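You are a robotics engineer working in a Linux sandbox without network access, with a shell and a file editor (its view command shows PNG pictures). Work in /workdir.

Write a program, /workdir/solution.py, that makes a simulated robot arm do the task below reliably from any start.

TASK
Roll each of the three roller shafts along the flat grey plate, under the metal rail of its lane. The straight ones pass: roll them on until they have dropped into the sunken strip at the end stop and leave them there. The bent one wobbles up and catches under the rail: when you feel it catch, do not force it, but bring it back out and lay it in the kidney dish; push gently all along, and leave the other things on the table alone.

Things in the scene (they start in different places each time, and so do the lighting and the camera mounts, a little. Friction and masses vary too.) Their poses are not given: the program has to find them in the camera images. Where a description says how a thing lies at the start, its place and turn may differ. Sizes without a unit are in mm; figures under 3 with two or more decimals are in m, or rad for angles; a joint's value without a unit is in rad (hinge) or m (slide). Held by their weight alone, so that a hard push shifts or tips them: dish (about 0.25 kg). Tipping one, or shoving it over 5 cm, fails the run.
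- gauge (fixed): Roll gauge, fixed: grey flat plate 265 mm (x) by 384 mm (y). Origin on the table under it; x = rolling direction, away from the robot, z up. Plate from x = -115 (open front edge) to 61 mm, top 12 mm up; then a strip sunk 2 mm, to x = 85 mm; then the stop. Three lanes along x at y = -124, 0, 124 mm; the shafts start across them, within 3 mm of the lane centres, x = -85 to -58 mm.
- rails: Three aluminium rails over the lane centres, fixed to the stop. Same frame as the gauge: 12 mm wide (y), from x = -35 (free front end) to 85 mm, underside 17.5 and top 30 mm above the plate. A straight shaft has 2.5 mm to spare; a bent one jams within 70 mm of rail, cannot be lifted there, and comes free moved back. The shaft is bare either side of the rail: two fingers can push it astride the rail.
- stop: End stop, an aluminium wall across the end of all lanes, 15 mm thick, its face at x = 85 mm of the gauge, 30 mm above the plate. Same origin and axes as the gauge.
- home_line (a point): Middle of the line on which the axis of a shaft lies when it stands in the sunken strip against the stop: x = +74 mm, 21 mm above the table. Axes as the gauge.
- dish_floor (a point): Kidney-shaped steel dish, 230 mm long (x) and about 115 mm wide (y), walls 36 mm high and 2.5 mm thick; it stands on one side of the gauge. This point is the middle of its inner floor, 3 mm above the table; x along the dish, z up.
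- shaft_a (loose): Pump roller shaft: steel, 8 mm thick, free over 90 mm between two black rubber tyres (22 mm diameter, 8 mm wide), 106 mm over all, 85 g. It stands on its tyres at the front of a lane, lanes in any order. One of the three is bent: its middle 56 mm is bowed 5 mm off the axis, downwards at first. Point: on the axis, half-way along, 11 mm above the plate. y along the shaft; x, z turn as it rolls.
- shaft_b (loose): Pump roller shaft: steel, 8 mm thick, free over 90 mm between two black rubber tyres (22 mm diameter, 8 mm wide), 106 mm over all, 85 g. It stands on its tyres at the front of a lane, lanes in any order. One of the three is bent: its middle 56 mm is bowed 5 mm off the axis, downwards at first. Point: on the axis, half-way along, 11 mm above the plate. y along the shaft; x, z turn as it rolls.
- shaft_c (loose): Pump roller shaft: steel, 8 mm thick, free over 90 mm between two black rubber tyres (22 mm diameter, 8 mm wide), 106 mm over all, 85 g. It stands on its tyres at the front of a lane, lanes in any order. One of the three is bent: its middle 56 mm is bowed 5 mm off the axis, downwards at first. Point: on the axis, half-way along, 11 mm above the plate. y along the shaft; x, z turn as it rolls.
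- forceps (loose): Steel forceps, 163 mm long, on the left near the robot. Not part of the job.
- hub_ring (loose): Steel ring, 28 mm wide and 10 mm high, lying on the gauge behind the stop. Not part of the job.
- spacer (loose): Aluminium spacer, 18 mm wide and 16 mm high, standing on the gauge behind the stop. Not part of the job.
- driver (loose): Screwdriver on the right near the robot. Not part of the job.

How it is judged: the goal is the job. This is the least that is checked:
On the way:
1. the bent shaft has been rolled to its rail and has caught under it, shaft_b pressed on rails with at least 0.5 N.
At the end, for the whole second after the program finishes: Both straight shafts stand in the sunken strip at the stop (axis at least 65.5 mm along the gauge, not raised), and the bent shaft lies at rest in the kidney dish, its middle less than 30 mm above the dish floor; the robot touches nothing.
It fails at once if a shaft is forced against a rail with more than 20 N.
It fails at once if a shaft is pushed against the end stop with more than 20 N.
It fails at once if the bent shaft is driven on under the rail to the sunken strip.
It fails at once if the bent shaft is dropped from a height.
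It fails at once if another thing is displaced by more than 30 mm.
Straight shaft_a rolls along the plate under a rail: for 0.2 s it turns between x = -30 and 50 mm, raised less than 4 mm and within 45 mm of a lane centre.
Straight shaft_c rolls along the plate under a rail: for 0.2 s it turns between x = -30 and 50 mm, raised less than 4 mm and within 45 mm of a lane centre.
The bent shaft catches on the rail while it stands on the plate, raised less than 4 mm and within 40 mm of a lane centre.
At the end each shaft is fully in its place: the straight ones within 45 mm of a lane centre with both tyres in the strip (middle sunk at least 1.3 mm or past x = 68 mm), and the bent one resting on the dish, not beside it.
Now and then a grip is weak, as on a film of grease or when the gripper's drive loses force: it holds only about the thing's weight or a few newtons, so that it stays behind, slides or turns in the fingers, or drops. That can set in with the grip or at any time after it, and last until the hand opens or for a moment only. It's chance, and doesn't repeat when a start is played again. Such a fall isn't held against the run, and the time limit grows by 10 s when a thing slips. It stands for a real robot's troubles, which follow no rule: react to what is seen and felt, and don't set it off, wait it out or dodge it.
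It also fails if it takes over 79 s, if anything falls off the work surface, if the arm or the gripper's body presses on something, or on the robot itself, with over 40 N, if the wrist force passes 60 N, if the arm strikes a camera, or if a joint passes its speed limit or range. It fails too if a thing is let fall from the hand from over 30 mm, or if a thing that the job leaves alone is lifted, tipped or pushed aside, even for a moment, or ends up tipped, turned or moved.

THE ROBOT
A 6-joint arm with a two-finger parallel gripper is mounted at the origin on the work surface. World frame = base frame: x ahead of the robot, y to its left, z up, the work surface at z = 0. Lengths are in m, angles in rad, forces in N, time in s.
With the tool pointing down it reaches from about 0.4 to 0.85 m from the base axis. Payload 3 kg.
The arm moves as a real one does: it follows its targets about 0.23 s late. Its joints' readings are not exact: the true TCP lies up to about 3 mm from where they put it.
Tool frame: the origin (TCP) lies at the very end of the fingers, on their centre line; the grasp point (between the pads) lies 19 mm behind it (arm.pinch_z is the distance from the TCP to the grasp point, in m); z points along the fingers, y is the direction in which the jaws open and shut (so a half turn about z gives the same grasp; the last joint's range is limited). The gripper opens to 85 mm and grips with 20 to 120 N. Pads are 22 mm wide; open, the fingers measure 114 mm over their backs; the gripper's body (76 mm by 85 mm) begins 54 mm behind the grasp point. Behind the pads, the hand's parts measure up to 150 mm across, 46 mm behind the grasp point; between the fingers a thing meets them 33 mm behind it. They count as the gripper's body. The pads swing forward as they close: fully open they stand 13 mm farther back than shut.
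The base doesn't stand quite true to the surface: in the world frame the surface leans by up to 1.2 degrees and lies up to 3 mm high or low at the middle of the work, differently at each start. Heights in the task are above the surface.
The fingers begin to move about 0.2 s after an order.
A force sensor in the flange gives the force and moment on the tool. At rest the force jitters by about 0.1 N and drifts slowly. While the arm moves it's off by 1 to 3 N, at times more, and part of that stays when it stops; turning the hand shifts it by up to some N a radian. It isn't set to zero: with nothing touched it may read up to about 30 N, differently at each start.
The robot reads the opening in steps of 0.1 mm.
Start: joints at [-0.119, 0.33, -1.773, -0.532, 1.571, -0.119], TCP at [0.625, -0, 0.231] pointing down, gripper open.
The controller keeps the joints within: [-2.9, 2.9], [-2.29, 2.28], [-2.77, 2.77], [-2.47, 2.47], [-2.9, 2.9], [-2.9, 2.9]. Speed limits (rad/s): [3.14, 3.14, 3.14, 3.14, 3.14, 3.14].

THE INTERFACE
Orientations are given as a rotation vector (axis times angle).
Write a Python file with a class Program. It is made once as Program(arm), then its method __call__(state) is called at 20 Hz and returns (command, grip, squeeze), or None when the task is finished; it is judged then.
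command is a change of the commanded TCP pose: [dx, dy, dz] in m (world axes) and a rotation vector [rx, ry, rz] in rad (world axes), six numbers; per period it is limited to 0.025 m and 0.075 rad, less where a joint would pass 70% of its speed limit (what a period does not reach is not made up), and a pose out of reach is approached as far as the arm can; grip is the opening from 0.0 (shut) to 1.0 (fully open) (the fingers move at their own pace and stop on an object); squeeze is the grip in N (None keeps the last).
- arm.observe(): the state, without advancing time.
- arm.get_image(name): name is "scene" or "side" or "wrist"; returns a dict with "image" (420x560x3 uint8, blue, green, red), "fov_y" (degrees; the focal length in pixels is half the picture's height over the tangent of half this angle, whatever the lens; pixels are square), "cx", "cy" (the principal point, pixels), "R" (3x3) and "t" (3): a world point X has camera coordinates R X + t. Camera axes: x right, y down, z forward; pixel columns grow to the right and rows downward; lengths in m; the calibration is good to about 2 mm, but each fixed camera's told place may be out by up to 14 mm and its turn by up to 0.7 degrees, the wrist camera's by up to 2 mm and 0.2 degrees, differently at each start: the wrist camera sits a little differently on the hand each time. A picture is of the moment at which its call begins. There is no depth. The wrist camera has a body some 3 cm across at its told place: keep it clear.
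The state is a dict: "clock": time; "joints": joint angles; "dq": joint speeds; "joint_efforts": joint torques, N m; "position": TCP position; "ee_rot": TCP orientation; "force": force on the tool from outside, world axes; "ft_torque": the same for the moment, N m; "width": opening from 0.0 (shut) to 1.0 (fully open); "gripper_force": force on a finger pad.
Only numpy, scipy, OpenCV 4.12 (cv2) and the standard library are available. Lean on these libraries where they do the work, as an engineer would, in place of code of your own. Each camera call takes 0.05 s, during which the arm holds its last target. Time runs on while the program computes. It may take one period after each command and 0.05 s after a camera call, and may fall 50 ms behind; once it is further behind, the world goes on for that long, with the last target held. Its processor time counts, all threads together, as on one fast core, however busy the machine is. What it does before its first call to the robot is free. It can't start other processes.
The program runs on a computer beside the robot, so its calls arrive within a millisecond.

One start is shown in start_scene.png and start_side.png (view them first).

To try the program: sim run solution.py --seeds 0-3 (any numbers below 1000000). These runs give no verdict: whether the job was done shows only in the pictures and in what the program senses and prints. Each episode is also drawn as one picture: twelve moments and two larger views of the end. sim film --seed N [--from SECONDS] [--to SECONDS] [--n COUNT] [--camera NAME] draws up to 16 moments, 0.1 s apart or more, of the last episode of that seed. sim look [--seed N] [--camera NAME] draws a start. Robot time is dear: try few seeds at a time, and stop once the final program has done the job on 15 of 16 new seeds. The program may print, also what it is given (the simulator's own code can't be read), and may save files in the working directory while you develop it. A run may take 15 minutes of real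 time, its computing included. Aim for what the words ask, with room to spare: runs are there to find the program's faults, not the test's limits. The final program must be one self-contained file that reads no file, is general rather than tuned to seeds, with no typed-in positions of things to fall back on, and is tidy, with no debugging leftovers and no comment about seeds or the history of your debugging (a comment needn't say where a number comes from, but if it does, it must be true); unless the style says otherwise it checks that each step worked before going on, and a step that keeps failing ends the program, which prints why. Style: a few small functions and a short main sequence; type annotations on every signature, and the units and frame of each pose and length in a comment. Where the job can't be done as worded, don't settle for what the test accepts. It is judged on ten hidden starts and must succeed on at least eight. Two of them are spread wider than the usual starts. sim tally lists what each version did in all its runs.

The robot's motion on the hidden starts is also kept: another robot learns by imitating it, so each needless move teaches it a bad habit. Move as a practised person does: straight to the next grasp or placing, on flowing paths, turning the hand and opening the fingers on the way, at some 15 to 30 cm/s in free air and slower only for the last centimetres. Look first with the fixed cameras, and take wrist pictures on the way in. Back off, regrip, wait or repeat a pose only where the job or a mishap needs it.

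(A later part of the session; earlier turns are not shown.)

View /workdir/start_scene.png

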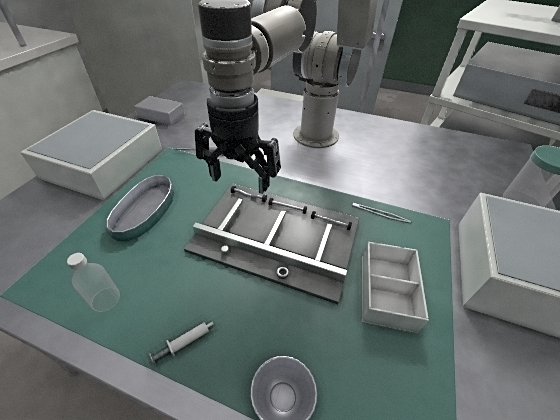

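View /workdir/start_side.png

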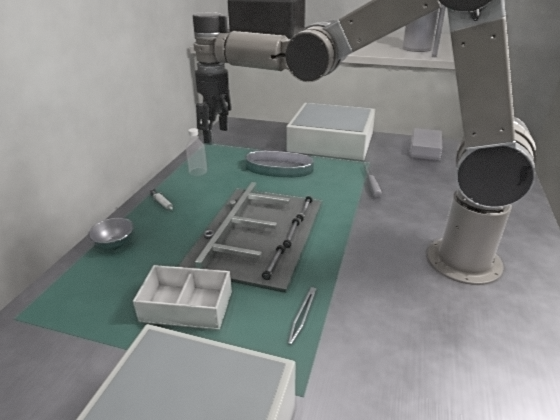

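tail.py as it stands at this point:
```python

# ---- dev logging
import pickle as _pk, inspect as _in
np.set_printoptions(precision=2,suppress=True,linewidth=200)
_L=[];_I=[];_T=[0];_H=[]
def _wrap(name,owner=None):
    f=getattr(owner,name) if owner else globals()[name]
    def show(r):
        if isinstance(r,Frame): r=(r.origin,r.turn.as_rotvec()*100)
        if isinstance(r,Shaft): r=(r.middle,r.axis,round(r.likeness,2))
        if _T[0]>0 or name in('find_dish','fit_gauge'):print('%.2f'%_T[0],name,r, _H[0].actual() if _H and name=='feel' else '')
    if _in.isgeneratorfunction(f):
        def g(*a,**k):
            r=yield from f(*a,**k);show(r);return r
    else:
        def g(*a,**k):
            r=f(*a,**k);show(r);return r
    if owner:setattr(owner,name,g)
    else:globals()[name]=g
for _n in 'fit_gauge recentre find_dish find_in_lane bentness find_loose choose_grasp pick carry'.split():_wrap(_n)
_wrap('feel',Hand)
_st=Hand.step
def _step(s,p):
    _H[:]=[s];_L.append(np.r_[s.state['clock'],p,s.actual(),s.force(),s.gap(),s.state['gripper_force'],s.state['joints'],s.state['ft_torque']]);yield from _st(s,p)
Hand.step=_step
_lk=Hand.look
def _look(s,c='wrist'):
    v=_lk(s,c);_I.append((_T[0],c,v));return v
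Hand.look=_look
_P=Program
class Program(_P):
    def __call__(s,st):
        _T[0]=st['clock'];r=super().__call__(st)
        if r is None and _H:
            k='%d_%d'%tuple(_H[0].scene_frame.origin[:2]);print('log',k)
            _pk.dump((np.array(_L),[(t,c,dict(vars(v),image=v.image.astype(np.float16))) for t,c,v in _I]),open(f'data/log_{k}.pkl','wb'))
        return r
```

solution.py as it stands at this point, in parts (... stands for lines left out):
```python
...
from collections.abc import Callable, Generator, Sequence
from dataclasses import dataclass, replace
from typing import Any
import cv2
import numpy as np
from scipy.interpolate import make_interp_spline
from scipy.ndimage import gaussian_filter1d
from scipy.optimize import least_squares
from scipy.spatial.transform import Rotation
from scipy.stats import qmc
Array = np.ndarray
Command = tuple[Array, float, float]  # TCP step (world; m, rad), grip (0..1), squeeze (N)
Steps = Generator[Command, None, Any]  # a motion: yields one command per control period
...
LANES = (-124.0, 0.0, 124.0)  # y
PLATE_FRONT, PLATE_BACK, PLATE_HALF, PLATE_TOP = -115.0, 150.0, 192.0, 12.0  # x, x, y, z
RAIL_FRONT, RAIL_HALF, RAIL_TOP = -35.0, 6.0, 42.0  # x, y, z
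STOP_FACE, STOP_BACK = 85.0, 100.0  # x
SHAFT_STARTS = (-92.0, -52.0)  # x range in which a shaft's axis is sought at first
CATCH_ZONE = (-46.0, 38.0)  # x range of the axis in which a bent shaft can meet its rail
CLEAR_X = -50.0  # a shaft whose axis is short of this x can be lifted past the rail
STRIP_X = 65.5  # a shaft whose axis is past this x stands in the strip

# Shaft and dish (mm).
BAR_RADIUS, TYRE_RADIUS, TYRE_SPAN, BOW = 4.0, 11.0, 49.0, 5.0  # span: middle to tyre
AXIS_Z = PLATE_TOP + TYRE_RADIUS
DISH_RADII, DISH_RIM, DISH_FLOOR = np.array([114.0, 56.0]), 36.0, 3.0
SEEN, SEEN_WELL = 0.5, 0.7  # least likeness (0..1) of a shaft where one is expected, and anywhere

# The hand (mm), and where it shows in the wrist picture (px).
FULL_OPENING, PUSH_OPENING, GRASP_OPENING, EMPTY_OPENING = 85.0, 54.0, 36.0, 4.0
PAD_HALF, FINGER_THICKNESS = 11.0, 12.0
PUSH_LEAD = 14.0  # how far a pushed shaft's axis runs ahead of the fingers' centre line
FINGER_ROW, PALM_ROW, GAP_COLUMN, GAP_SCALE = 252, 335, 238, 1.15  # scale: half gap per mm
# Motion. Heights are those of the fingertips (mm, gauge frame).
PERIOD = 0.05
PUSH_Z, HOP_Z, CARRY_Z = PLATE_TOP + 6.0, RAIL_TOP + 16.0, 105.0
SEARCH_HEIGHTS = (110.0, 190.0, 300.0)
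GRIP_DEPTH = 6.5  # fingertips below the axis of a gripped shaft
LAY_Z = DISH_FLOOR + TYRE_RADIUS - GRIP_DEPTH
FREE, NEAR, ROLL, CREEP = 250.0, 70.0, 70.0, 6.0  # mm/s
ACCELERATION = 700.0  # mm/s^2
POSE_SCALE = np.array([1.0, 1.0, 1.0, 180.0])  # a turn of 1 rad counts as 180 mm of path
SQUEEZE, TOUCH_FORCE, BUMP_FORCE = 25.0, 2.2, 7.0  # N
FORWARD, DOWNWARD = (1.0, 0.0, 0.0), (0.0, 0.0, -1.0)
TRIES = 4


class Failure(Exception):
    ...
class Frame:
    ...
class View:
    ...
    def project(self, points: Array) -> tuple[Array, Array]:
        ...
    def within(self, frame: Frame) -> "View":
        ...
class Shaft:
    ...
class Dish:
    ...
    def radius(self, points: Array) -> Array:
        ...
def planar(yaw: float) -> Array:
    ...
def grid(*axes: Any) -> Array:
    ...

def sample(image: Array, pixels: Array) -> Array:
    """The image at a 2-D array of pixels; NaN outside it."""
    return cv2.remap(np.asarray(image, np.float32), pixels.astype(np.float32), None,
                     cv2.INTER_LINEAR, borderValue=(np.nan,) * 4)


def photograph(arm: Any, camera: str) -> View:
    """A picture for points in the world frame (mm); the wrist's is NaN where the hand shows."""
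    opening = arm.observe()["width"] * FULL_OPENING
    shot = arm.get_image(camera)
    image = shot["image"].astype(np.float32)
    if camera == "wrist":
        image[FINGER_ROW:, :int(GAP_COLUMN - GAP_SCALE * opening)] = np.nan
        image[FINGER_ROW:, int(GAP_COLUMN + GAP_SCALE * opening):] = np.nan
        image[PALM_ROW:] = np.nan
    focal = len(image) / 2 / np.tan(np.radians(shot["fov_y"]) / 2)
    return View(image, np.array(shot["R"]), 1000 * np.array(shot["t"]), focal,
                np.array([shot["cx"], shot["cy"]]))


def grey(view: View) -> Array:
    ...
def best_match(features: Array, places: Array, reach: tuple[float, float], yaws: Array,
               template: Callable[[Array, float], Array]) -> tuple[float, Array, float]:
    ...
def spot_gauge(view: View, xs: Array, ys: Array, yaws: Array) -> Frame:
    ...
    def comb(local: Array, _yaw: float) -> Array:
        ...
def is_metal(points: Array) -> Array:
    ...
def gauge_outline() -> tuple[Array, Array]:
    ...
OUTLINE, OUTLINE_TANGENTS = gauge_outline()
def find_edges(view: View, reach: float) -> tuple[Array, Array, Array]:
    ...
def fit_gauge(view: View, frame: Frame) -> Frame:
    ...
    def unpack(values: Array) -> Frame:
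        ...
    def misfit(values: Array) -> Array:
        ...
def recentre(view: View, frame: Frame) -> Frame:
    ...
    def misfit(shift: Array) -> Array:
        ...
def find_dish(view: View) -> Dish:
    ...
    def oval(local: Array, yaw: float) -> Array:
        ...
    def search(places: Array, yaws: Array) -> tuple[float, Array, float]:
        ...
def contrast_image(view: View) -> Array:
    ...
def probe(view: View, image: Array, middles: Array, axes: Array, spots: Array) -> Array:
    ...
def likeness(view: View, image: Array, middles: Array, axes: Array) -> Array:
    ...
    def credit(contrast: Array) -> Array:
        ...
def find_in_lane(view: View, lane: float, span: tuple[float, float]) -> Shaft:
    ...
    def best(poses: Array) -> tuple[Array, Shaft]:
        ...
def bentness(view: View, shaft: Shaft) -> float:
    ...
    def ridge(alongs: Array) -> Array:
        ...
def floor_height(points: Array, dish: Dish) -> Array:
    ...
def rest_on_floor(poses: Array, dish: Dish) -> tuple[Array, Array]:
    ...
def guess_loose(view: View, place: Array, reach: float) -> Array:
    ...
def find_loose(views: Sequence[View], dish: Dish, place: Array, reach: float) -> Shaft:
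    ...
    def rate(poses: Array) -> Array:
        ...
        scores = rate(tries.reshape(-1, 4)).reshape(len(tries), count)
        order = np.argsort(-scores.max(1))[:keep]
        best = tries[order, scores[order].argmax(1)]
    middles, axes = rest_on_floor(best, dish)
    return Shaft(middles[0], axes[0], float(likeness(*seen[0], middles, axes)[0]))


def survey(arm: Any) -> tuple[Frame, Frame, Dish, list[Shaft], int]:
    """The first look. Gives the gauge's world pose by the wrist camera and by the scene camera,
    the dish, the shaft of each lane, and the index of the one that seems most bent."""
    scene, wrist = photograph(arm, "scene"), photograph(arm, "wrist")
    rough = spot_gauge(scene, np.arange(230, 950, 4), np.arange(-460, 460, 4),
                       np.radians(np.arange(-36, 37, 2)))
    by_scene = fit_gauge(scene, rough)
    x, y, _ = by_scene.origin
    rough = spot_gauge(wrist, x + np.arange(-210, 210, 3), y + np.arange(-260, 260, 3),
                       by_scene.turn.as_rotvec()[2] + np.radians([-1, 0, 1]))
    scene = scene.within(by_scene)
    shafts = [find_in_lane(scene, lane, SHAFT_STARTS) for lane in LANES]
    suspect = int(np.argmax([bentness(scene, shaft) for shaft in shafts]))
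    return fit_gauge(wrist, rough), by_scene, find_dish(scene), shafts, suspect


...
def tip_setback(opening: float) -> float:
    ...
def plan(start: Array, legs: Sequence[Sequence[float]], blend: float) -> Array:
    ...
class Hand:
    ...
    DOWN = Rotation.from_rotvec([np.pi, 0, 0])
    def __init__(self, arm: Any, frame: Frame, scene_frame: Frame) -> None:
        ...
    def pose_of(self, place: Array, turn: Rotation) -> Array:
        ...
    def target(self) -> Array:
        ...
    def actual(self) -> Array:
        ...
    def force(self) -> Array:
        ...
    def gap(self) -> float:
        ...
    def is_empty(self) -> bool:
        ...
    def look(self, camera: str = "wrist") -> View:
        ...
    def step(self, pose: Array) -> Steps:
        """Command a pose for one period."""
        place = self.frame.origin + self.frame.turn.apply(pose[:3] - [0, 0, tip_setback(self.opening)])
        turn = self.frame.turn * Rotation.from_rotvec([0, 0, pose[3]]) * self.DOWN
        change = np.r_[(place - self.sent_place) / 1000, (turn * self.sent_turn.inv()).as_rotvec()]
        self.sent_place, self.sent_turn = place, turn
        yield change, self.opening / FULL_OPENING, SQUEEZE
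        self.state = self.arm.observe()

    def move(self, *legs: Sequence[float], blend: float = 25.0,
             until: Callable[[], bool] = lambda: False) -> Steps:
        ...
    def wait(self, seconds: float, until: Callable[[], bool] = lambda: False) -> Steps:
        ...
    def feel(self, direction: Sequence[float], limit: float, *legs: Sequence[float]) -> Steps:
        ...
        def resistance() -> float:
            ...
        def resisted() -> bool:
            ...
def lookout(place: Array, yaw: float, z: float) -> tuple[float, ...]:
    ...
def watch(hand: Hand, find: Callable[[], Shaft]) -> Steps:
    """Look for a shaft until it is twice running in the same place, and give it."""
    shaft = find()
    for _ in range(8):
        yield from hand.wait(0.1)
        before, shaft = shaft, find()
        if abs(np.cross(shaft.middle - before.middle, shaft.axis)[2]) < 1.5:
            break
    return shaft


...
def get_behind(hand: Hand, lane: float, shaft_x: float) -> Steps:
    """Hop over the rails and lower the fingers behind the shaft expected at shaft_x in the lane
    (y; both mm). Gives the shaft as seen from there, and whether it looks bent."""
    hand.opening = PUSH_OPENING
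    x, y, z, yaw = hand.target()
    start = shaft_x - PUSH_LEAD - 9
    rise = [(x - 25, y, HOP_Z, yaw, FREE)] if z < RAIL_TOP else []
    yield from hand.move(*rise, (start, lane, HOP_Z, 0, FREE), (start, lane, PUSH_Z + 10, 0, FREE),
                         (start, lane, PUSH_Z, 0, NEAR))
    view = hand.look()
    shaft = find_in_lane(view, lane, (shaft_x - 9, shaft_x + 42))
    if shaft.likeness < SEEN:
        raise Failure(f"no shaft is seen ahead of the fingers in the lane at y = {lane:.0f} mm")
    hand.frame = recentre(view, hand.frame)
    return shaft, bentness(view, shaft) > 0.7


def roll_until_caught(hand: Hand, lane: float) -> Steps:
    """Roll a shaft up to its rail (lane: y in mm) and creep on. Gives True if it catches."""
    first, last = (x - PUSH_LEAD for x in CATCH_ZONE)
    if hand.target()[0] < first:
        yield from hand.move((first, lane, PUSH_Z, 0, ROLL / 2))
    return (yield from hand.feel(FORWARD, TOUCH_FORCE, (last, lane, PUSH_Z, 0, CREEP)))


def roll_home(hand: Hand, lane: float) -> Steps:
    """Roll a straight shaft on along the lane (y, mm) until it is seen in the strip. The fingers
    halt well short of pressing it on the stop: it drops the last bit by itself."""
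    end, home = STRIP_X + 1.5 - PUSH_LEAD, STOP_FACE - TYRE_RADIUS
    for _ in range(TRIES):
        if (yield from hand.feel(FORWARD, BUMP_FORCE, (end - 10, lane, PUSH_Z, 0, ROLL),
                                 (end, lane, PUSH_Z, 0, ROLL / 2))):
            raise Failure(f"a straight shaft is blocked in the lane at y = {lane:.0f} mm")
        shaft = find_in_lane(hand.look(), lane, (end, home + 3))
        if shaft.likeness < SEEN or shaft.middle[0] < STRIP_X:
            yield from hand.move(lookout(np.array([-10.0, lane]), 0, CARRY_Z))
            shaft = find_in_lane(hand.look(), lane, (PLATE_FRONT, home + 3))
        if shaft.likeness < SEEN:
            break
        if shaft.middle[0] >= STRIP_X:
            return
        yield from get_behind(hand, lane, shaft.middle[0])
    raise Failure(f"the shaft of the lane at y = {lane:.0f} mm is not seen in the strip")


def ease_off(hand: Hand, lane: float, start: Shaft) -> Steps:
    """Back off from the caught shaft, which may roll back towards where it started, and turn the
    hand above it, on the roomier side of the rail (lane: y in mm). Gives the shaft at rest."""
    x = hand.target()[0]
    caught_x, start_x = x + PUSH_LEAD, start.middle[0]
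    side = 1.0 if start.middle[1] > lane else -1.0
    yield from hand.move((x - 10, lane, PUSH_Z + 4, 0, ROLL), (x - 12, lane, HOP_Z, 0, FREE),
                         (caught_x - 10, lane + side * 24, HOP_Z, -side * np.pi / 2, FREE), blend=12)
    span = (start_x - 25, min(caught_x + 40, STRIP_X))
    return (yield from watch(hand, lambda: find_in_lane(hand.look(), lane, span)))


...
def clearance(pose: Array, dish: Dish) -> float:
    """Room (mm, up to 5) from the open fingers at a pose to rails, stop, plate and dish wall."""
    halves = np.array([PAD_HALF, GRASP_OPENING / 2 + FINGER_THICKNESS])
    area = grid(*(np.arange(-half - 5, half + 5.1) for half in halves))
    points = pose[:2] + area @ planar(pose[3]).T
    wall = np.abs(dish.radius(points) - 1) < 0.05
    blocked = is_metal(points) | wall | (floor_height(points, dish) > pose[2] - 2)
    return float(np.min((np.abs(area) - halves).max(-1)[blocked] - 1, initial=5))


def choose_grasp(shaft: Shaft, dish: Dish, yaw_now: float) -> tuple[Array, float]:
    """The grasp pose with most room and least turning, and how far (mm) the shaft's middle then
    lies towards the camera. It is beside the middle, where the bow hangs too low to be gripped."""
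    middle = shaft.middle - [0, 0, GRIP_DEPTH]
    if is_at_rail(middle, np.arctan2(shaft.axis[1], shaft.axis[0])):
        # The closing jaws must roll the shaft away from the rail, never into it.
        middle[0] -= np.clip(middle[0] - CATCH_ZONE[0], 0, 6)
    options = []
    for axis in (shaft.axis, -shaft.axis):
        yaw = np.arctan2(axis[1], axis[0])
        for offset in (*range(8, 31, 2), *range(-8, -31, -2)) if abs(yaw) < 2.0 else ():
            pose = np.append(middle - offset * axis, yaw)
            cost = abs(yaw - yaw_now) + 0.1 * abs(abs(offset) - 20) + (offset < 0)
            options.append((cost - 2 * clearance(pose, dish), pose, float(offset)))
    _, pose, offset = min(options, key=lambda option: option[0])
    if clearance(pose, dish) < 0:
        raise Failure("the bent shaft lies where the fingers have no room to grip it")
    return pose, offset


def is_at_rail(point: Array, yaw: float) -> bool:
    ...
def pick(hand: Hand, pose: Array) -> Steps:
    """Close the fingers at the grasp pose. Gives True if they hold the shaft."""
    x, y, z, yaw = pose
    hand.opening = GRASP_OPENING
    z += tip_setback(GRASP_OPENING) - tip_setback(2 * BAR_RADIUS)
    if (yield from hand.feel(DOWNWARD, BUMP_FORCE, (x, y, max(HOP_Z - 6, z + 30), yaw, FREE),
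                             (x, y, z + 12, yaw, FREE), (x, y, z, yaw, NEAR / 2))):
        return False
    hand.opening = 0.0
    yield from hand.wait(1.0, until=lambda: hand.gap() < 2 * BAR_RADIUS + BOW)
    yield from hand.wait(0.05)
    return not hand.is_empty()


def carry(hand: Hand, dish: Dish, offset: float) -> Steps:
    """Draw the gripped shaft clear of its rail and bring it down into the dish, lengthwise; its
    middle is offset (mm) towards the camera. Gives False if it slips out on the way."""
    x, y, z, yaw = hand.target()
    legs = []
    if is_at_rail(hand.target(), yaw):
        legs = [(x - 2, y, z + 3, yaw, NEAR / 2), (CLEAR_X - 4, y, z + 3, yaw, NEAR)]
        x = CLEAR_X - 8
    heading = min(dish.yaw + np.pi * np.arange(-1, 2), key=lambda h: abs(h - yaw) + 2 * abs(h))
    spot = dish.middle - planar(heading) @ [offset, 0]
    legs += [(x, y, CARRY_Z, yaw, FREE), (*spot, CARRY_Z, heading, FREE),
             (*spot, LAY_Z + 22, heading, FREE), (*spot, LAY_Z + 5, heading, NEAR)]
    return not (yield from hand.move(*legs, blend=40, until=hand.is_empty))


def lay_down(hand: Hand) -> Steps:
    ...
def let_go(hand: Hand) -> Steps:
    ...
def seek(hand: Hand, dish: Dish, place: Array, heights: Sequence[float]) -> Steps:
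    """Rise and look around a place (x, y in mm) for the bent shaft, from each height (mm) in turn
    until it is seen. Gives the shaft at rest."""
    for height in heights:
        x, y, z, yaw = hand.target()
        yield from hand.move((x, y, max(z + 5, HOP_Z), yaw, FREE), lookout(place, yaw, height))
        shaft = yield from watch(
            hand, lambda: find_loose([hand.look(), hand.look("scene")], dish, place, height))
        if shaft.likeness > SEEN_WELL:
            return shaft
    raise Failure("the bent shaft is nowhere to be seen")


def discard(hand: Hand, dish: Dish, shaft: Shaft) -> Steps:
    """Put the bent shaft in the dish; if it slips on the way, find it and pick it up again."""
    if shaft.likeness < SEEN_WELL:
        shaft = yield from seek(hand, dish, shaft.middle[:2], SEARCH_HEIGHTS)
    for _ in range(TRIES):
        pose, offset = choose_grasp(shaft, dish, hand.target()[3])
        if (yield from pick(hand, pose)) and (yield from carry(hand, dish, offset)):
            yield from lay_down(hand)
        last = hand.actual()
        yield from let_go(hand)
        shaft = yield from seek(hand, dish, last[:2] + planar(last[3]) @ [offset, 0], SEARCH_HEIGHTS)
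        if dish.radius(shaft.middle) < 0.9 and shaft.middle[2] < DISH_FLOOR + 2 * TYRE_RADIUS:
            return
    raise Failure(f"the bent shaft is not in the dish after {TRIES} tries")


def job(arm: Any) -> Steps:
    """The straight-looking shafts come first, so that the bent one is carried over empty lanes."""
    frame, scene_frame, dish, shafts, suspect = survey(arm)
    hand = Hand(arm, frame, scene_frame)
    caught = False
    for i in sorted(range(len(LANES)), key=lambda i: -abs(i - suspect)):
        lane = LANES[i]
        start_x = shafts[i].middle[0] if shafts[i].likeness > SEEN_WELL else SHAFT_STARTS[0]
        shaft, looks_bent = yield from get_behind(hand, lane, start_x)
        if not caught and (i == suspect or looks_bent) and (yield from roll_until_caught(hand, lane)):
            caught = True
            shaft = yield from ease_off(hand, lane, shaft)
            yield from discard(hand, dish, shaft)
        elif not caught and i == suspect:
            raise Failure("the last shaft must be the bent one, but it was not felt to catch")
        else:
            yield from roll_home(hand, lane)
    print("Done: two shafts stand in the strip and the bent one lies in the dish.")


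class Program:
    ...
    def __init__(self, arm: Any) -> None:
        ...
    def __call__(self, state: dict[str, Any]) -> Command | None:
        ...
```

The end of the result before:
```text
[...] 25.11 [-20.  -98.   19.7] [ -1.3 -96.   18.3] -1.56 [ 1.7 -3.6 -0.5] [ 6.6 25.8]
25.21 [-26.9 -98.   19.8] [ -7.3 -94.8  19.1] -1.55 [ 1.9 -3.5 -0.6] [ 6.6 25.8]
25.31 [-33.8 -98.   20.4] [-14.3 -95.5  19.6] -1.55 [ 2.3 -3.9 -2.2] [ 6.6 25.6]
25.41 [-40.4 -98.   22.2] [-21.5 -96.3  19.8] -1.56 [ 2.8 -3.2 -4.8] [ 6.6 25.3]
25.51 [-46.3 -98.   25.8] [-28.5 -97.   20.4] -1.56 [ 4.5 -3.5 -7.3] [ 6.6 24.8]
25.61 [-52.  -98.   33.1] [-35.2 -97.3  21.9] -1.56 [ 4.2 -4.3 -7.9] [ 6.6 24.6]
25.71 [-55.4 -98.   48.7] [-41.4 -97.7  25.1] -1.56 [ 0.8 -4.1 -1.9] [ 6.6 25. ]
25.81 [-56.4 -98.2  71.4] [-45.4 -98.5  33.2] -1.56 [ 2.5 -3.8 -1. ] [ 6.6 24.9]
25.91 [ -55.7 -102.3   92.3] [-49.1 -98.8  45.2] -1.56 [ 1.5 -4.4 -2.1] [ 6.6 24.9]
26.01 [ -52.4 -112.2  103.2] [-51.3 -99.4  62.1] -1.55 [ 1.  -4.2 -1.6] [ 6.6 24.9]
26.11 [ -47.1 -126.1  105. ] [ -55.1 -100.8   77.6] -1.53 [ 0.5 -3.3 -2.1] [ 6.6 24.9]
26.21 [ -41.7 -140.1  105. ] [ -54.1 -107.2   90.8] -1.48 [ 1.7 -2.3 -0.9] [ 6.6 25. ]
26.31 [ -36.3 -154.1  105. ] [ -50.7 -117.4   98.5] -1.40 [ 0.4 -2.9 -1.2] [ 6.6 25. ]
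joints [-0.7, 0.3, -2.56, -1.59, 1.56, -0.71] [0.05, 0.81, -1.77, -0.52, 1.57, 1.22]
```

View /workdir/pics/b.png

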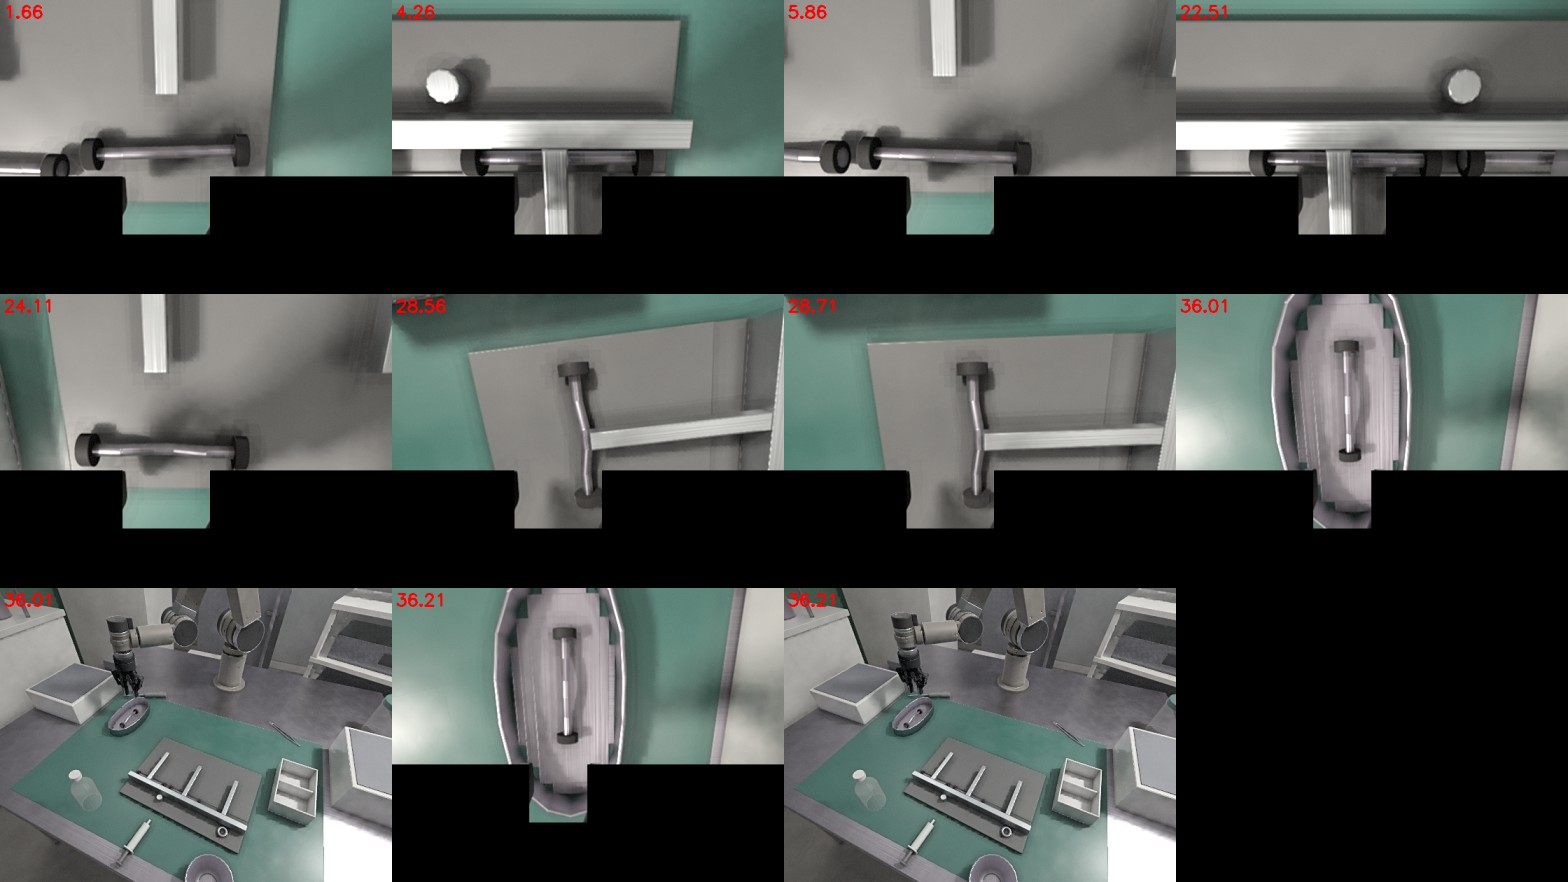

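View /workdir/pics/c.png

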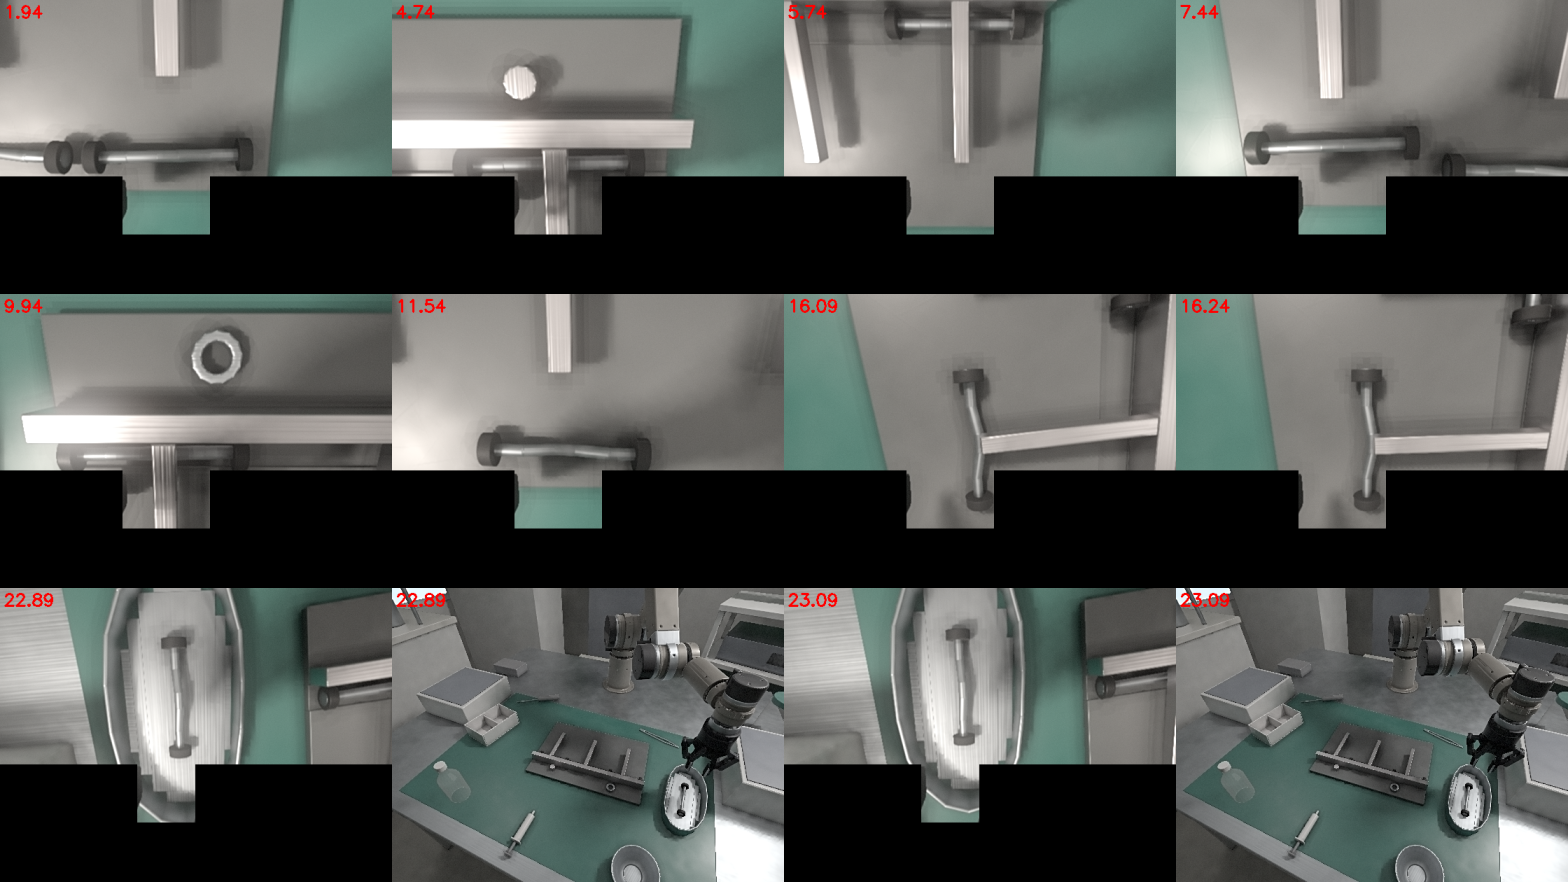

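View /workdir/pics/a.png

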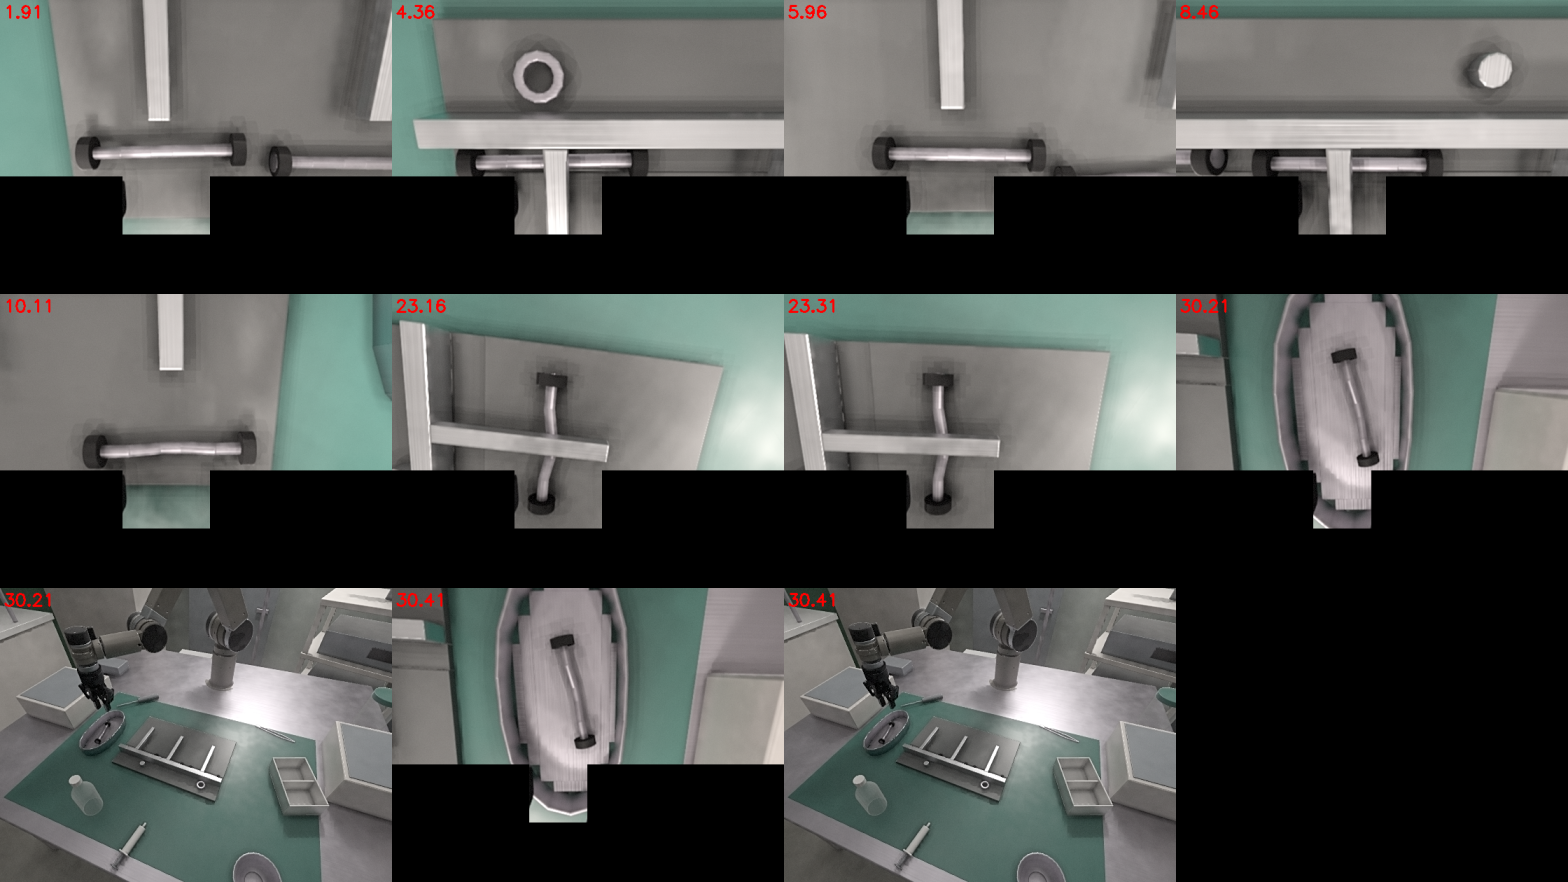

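```bash
cd /workdir; python3 - <<'E'
s=open('solution.py').read()
def between(a,b,new):
    global s
    i=s.index(a);j=s.index(b,i);s=s[:i]+new+s[j:]
def rep(a,b):
    global s
    assert a in s,a
    s=s.replace(a,b)
between('def photograph','def grey','''def photograph(arm: Any, camera: str) -> View:
    """A picture for points in the world frame (mm)."""
    shot = arm.get_image(camera)
    focal = len(shot["image"]) / 2 / np.tan(np.radians(shot["fov_y"]) / 2)
    return View(shot["image"].astype(np.float32), np.array(shot["R"]), 1000 * np.array(shot["t"]),
                focal, np.array([shot["cx"], shot["cy"]]))


''')
between('    def look(','    def step(','''    def look(self) -> View:
        """A wrist picture for points in the gauge frame, NaN where the hand is in the way."""
        view = photograph(self.arm, "wrist")
        half_gap = int(GAP_SCALE * self.gap())
        view.image[FINGER_ROW:, :GAP_COLUMN - half_gap] = np.nan
        view.image[FINGER_ROW:, GAP_COLUMN + half_gap:] = np.nan
        view.image[PALM_ROW:] = np.nan
        return view.within(self.frame)

    def look_both(self) -> list[View]:
        """A wrist and a scene picture for points in the gauge frame."""
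        return [self.look(), photograph(self.arm, "scene").within(self.scene_frame)]

''')
rep('''        shaft = yield from watch(
            hand, lambda: find_loose([hand.look(), hand.look("scene")], dish, place, height))''','''        shaft = yield from watch(hand, lambda: find_loose(hand.look_both(), dish, place, height))''')
rep('''        place = self.frame.origin + self.frame.turn.apply(pose[:3] - [0, 0, tip_setback(self.opening)])
''','''        tcp = pose[:3] - [0, 0, tip_setback(self.opening)]
        place = self.frame.origin + self.frame.turn.apply(tcp)
        place[:2] *= max(1.0, INNER_REACH / np.linalg.norm(place[:2]))
''')
rep("ACCELERATION = 700.0","INNER_REACH = 370.0  # least distance of the TCP from the base axis (mm, world)\nACCELERATION = 700.0")
rep("list[Shaft], int]:","list[Shaft], Array]:")
rep("the dish, the shaft of each lane, and the index of the one that seems most bent.","the dish, the shaft of each lane, and how bent each seems (0..1; 0.5 if it is half hidden).")
rep("    suspect = int(np.argmax([bentness(scene, shaft) for shaft in shafts]))\n","    bends = [bentness(scene, shaft) if shaft.likeness > SEEN_WELL else 0.5 for shaft in shafts]\n")
rep("find_dish(scene), shafts, suspect","find_dish(scene), shafts, np.clip(np.abs(bends), 0, 1)")
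rep("SEEN, SEEN_WELL = 0.5, 0.7  # least likeness (0..1) of a shaft where one is expected, and anywhere","SEEN, SEEN_WELL = 0.42, 0.68  # least likeness (0..1) of a shaft partly and fully in view")
rep("Gives the shaft as seen from there, and whether it looks bent.","Gives the shaft as seen from there.")
rep("    return shaft, bentness(view, shaft) > 0.7\n","    return shaft\n")
between('def roll_until_caught','def roll_home','''def roll_until_caught(hand: Hand, lane: float, start_x: float) -> Steps:
    """Roll a shaft from start_x along the lane (y; both mm), creeping wherever a bow could meet
    the rail. Gives True if it catches."""
    def to(shaft_x: float, speed: float) -> tuple[float, ...]:
        return shaft_x - PUSH_LEAD, lane, PUSH_Z, 0, speed

    yield from hand.move(to(CATCH_ZONE[0], ROLL / 2))
    # A bow that is already sinking at the rail's mouth may dive under it, and is low for a while.
    low_from, low_to = start_x + TYRE_RADIUS * np.radians([280, 420])
    dive = [to(low_from, CREEP), to(low_to, ROLL / 2)] if low_from < RAIL_FRONT + 11 else []
    return (yield from hand.feel(FORWARD, TOUCH_FORCE, *dive, to(CATCH_ZONE[1], CREEP)))


''')
between('def ease_off','    side = 1.0','''def ease_off(hand: Hand, lane: float, start: Shaft, caught_x: float) -> Steps:
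    """Back off from the shaft caught at caught_x in the lane (y; both mm) and turn the hand above
    it, on the roomier side of the rail. Gives the shaft at rest: it may roll back by itself."""
    x = hand.target()[0]
''')
rep("span = (start_x - 25,","span = (start.middle[0] - 25,")
rep("(caught_x - 10, lane + side * 24","(caught_x - 12, lane + side * 24")
rep('''    middle = shaft.middle - [0, 0, GRIP_DEPTH]
    if is_at_rail(middle, np.arctan2(shaft.axis[1], shaft.axis[0])):
        # The closing jaws must roll the shaft away from the rail, never into it.
        middle[0] -= np.clip(middle[0] - CATCH_ZONE[0], 0, 6)
''','''    middle = shaft.middle - [0, 0, GRIP_DEPTH]
''')
rep("up to 5)","up to 6)");rep("np.arange(-half - 5, half + 5.1)","np.arange(-half - 6, half + 6.1)");rep("initial=5","initial=6")
between('def pick','    if (yield from hand.feel(DOWN','''def pick(hand: Hand, pose: Array, caught_x: float) -> Steps:
    """Grip the shaft at the grasp pose; gives True if it is held. If it still stands where it
    caught (x, mm), the jaws are set off so that in closing they roll it back, free of the rail."""
    x, y, z, yaw = pose
    back = 0.0
    if is_at_rail(pose, yaw) and x < caught_x + 8:
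        back = np.clip(x - max(caught_x - 20, CLEAR_X - 4), 0, 17)
    hand.opening = max(GRASP_OPENING, 2 * (back + 12))
    x -= back
    z += tip_setback(hand.opening) - tip_setback(2 * BAR_RADIUS)
''')
rep('''        legs = [(x - 2, y, z + 3, yaw, NEAR / 2), (CLEAR_X - 4, y, z + 3, yaw, NEAR)]
        x = CLEAR_X - 8
''','''        legs = [(x, y, z + 2.5, yaw, NEAR / 2), (CLEAR_X - 1, y, z + 2.5, yaw, NEAR),
                (CLEAR_X - 8, y, z + 10, yaw, FREE)]
        x = CLEAR_X - 8
''')
rep('''def discard(hand: Hand, dish: Dish, shaft: Shaft) -> Steps:
    """Put the bent shaft in the dish; if it slips on the way, find it and pick it up again."""''','''def discard(hand: Hand, dish: Dish, shaft: Shaft, caught_x: float) -> Steps:
    """Put the shaft that caught at caught_x (mm) in the dish; if it slips, pick it up again."""''')
rep("pick(hand, pose))","pick(hand, pose, caught_x))")
between('    frame, scene_frame, dish, shafts, suspect','    print("Done','''    frame, scene_frame, dish, shafts, bends = survey(arm)
    hand = Hand(arm, frame, scene_frame)
    last, may_be_bent = int(bends.argmax()), bends > min(0.55, bends.max() - 0.35)
    for i in sorted(range(len(LANES)), key=lambda i: -abs(i - last)):
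        lane = LANES[i]
        start_x = shafts[i].middle[0] if shafts[i].likeness > SEEN_WELL else SHAFT_STARTS[0]
        shaft = yield from get_behind(hand, lane, start_x)
        if may_be_bent[i] and (yield from roll_until_caught(hand, lane, shaft.middle[0])):
            may_be_bent[:] = False
            caught_x = hand.actual()[0] + PUSH_LEAD
            shaft = yield from ease_off(hand, lane, shaft, caught_x)
            yield from discard(hand, dish, shaft, caught_x)
        elif may_be_bent[i] and i == last:
            raise Failure("the last shaft must be the bent one, but it was not felt to catch")
        else:
            yield from roll_home(hand, lane)
''')
open('solution.py','w').write(s)
t=open('tail.py').read()
t=t.replace('''def _look(s,c='wrist'):
    v=_lk(s,c);_I.append((_T[0],c,v));return v
Hand.look=_look''','''def _look(s):
    v=_lk(s);_I.append((_T[0],'wrist',v));return v
Hand.look=_look
_lb=Hand.look_both
def _lookb(s):
    v=_lb(s);_I.append((_T[0],'scene',v[1]));return v
Hand.look_both=_lookb
_C=[]
_carry=carry
def carry(*a):
    _C.append(_T[0]);return (yield from _carry(*a))
FAULTS=[] # per carry: (from s, to s, opening mm)''').replace("('find_dish','fit_gauge')","('find_dish','fit_gauge','bentness')").replace(" recentre "," ")
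t=t.replace("        if r is None and _H:","""        if r is not None and 0<len(_C)<=len(FAULTS):
            a,b,w=FAULTS[len(_C)-1]
            if r[1]>0: FAULTS[len(_C)-1]=(0,0,0)
            elif a<=_T[0]-_C[-1]<b: r=(r[0],w/85,r[2])
        if r is None and _H:""")
open('tail.py','w').write(t)
E
cat > r.sh <<'E'
(cat solution.py tail.py; echo "FAULTS=[$2]") > dev.py; sim run dev.py --seeds $1 | sed 's/array//g'
E
sh r.sh 6 "(1.9,9,12),(0,9,7.9)"; sh r.sh 0 "(0.9,1.15,7.95)"
```

```text
seed 6: ran (45.75 s, 0.25 s of it while the program computed)
  peaks (forces smoothed over 0.04 s; joint_speed as a share of its limit): {'wrist_N': 14.64, 'joint_speed': 0.45}
  printed:
    0.00 fit_gauge (([529.52, -23.37,   2.4 ]), ([ 0.31,  0.73, -2.22])) 
    0.00 bentness 1.05 
    0.00 bentness 0.05 
    0.00 bentness -0.15 
    0.00 fit_gauge (([519.51, -26.81,   2.82]), ([ 0.24,  2.1 , -3.25])) 
    0.00 find_dish Dish(middle=([  42.5, -305. ]), yaw=0.05235987755982989) 
    1.89 find_in_lane (([-56.5, 122. ,  23. ]), ([-0.01,  1.  ,  0.  ]), 0.99) 
    4.34 feel False [ 50.69 123.97  18.56  -0.  ]
    4.34 find_in_lane (([ 72.  , 125.33,  23.  ]), ([-0.,  1.,  0.]), 0.59) 
    5.94 find_in_lane (([-67.5,  -2. ,  23. ]), ([0.03, 1.  , 0.  ]), 0.79) 
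    8.44 feel False [50.63 -0.19 18.55 -0.  ]
    8.44 find_in_lane (([71.5 , -4.67, 23.  ]), ([-0.,  1.,  0.]), 0.59) 
    10.09 find_in_lane (([ -85.5 , -120.33,   23.  ]), ([-0.06,  1.  ,  0.  ]), 0.78) 
    18.34 feel True [  -3.84 -124.29   18.58   -0.  ]
    20.19 find_in_lane (([  10., -118.,   23.]), ([0.01, 1.  , 0.  ]), 0.99) 
    20.34 find_in_lane (([  10.  , -117.33,   23.  ]), ([-0.,  1.,  0.]), 0.99) 
    20.34 choose_grasp (([ 10.  , -97.33,  16.5 ,  -1.57]), 20.0) 
    21.29 feel False [ -6.53 -97.16  24.53  -1.57]
    21.89 pick True 
    25.19 carry True 
    26.94 feel True [  22.86 -306.4     2.77    0.05]
    28.04 find_loose (([  63.53, -222.17,   11.  ]), ([0.89, 0.46, 0.  ]), 0.64) 
    28.24 find_loose (([  73.37, -262.23,   25.1 ]), ([-0.96, -0.02,  0.29]), 0.65) 
    28.44 find_loose (([  41.02, -259.64,   22.78]), ([ 0.96,  0.15, -0.24]), 0.74) 
    28.64 find_loose (([  -4.94, -227.18,   29.51]), ([ 0.81, -0.46,  0.38]), 0.55) 
    28.84 find_loose (([  12.43, -223.95,   11.  ]), ([ 0.86, -0.5 ,  0.  ]), 0.66) 
    29.04 find_loose (([  -5.92, -227.67,   29.42]), ([ 0.81, -0.44,  0.38]), 0.59) 
    29.24 find_loose (([  -5.92, -227.67,   29.42]), ([ 0.81, -0.44,  0.38]), 0.61) 
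    30.04 find_loose (([  -5.09, -227.95,   28.22]), ([ 0.8 , -0.48,  0.35]), 0.98) 
    30.24 find_loose (([  -4.14, -228.39,   29.05]), ([ 0.8 , -0.47,  0.37]), 0.99) 
    30.24 choose_grasp (([ -21.85, -218.15,   14.45,   -0.52]), 22.0) 
    32.09 feel False [ -21.4  -219.38   19.79   -0.52]
    32.54 pick True 
    34.29 carry True 
    36.09 feel True [  21.02 -306.36    2.7     0.05]
    37.24 find_loose (([  69.5 , -221.13,   11.  ]), ([0.89, 0.45, 0.  ]), 0.68) 
    37.44 find_loose (([  69.25, -255.19,   11.  ]), ([ 1.  , -0.09,  0.  ]), 0.63) 
    37.64 find_loose (([  68.82, -255.14,   11.  ]), ([ 1.  , -0.09,  0.  ]), 0.59) 
    38.44 find_loose (([  -3.88, -226.85,   29.06]), ([ 0.81, -0.45,  0.37]), 0.99) 
    38.64 find_loose (([  -3.49, -226.24,   28.77]), ([ 0.81, -0.46,  0.36]), 0.98) 
    38.64 choose_grasp (([ -19.72, -217.08,   15.02,   -0.51]), 20.0) 
    40.44 feel False [ -19.45 -218.8    20.59   -0.51]
    40.89 pick True 
    42.64 carry True 
    42.89 feel True [  23.1  -304.85   15.3     0.05]
    43.99 find_loose (([  41.81, -304.28,   14.  ]), ([1.  , 0.05, 0.  ]), 0.92) 
    44.19 find_loose (([  41.13, -304.25,   14.  ]), ([1.  , 0.05, 0.  ]), 0.94) 
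    Done: two shafts stand in the strip and the bent one lies in the dish.
    log 529_-23
seed 6 drawn, picture: /workdir/pics/film_18_6.png
1 run
seed 0: ran (27.82 s, 0.27 s of it while the program computed)
  peaks (forces smoothed over 0.04 s; joint_speed as a share of its limit): {'wrist_N': 5.2, 'joint_speed': 0.44}
  printed:
    0.00 fit_gauge (([616.02, -91.61,   9.49]), ([  2.01,   0.38, -13.17])) 
    0.00 bentness 0.0 
    0.00 bentness 0.0 
    0.00 bentness 1.0 
    0.00 fit_gauge (([619.22, -92.93,   1.31]), ([  1.01,   0.51, -12.56])) 
    0.00 find_dish Dish(middle=([-155. ,  322.5]), yaw=0.0) 
    2.02 find_in_lane (([ -61., -129.,   23.]), ([0.01, 1.  , 0.  ]), 0.99) 
    4.47 feel False [  50.66 -124.25   18.55   -0.  ]
    4.47 find_in_lane (([  72.5 , -133.67,   23.  ]), ([0.02, 1.  , 0.  ]), 0.56) 
    6.07 find_in_lane (([-68.5,   0. ,  23. ]), ([-0.,  1.,  0.]), 0.94) 
    8.62 feel False [50.71  0.04 18.55 -0.  ]
    8.62 find_in_lane (([67.  , -7.33, 23.  ]), ([-0.06,  1.  ,  0.  ]), 0.22) 
    9.62 find_in_lane (([74.5,  0. , 23. ]), ([-0.,  1.,  0.]), 0.96) 
    10.82 find_in_lane (([-62.5 , 126.33,  23.  ]), ([0.03, 1.  , 0.  ]), 0.99) 
    14.32 feel True [-46.44 123.84  18.34   0.  ]
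    16.17 find_in_lane (([-60.5 , 130.67,  23.  ]), ([-0.03,  1.  ,  0.  ]), 0.98) 
    16.32 find_in_lane (([-59., 127.,  23.]), ([-0.,  1.,  0.]), 0.97) 
    16.47 find_in_lane (([-59., 128.,  23.]), ([0.03, 1.  , 0.  ]), 0.95) 
    16.47 choose_grasp (([-58.47, 147.99,  16.5 ,  -1.6 ]), 20.0) 
    17.47 feel False [-58.24 147.98  20.86  -1.6 ]
    17.92 pick True 
    19.32 carry False 
    20.12 find_loose (([-103.48,  208.56,   17.01]), ([ 0.56, -0.82,  0.12]), 0.95) 
    20.32 find_loose (([-103.6 ,  208.81,   17.01]), ([ 0.57, -0.82,  0.12]), 0.95) 
    20.32 choose_grasp (([-114.92,  225.11,    8.07,   -0.96]), 20.0) 
    21.82 feel False [-115.19  224.86   12.66   -0.96]
    22.27 pick True 
    24.32 carry True 
    24.98 feel True [-174.35  322.45   10.88   -0.  ]
    26.12 find_loose (([-157.3 ,  319.94,   14.  ]), ([ 1.  , -0.06,  0.  ]), 0.97) 
    26.32 find_loose (([-157.55,  319.86,   14.  ]), ([ 1.  , -0.06,  0.  ]), 0.96) 
    Done: two shafts stand in the strip and the bent one lies in the dish.
    log 616_-91
seed 0 drawn, picture: /workdir/pics/film_19_0.png
1 run
```

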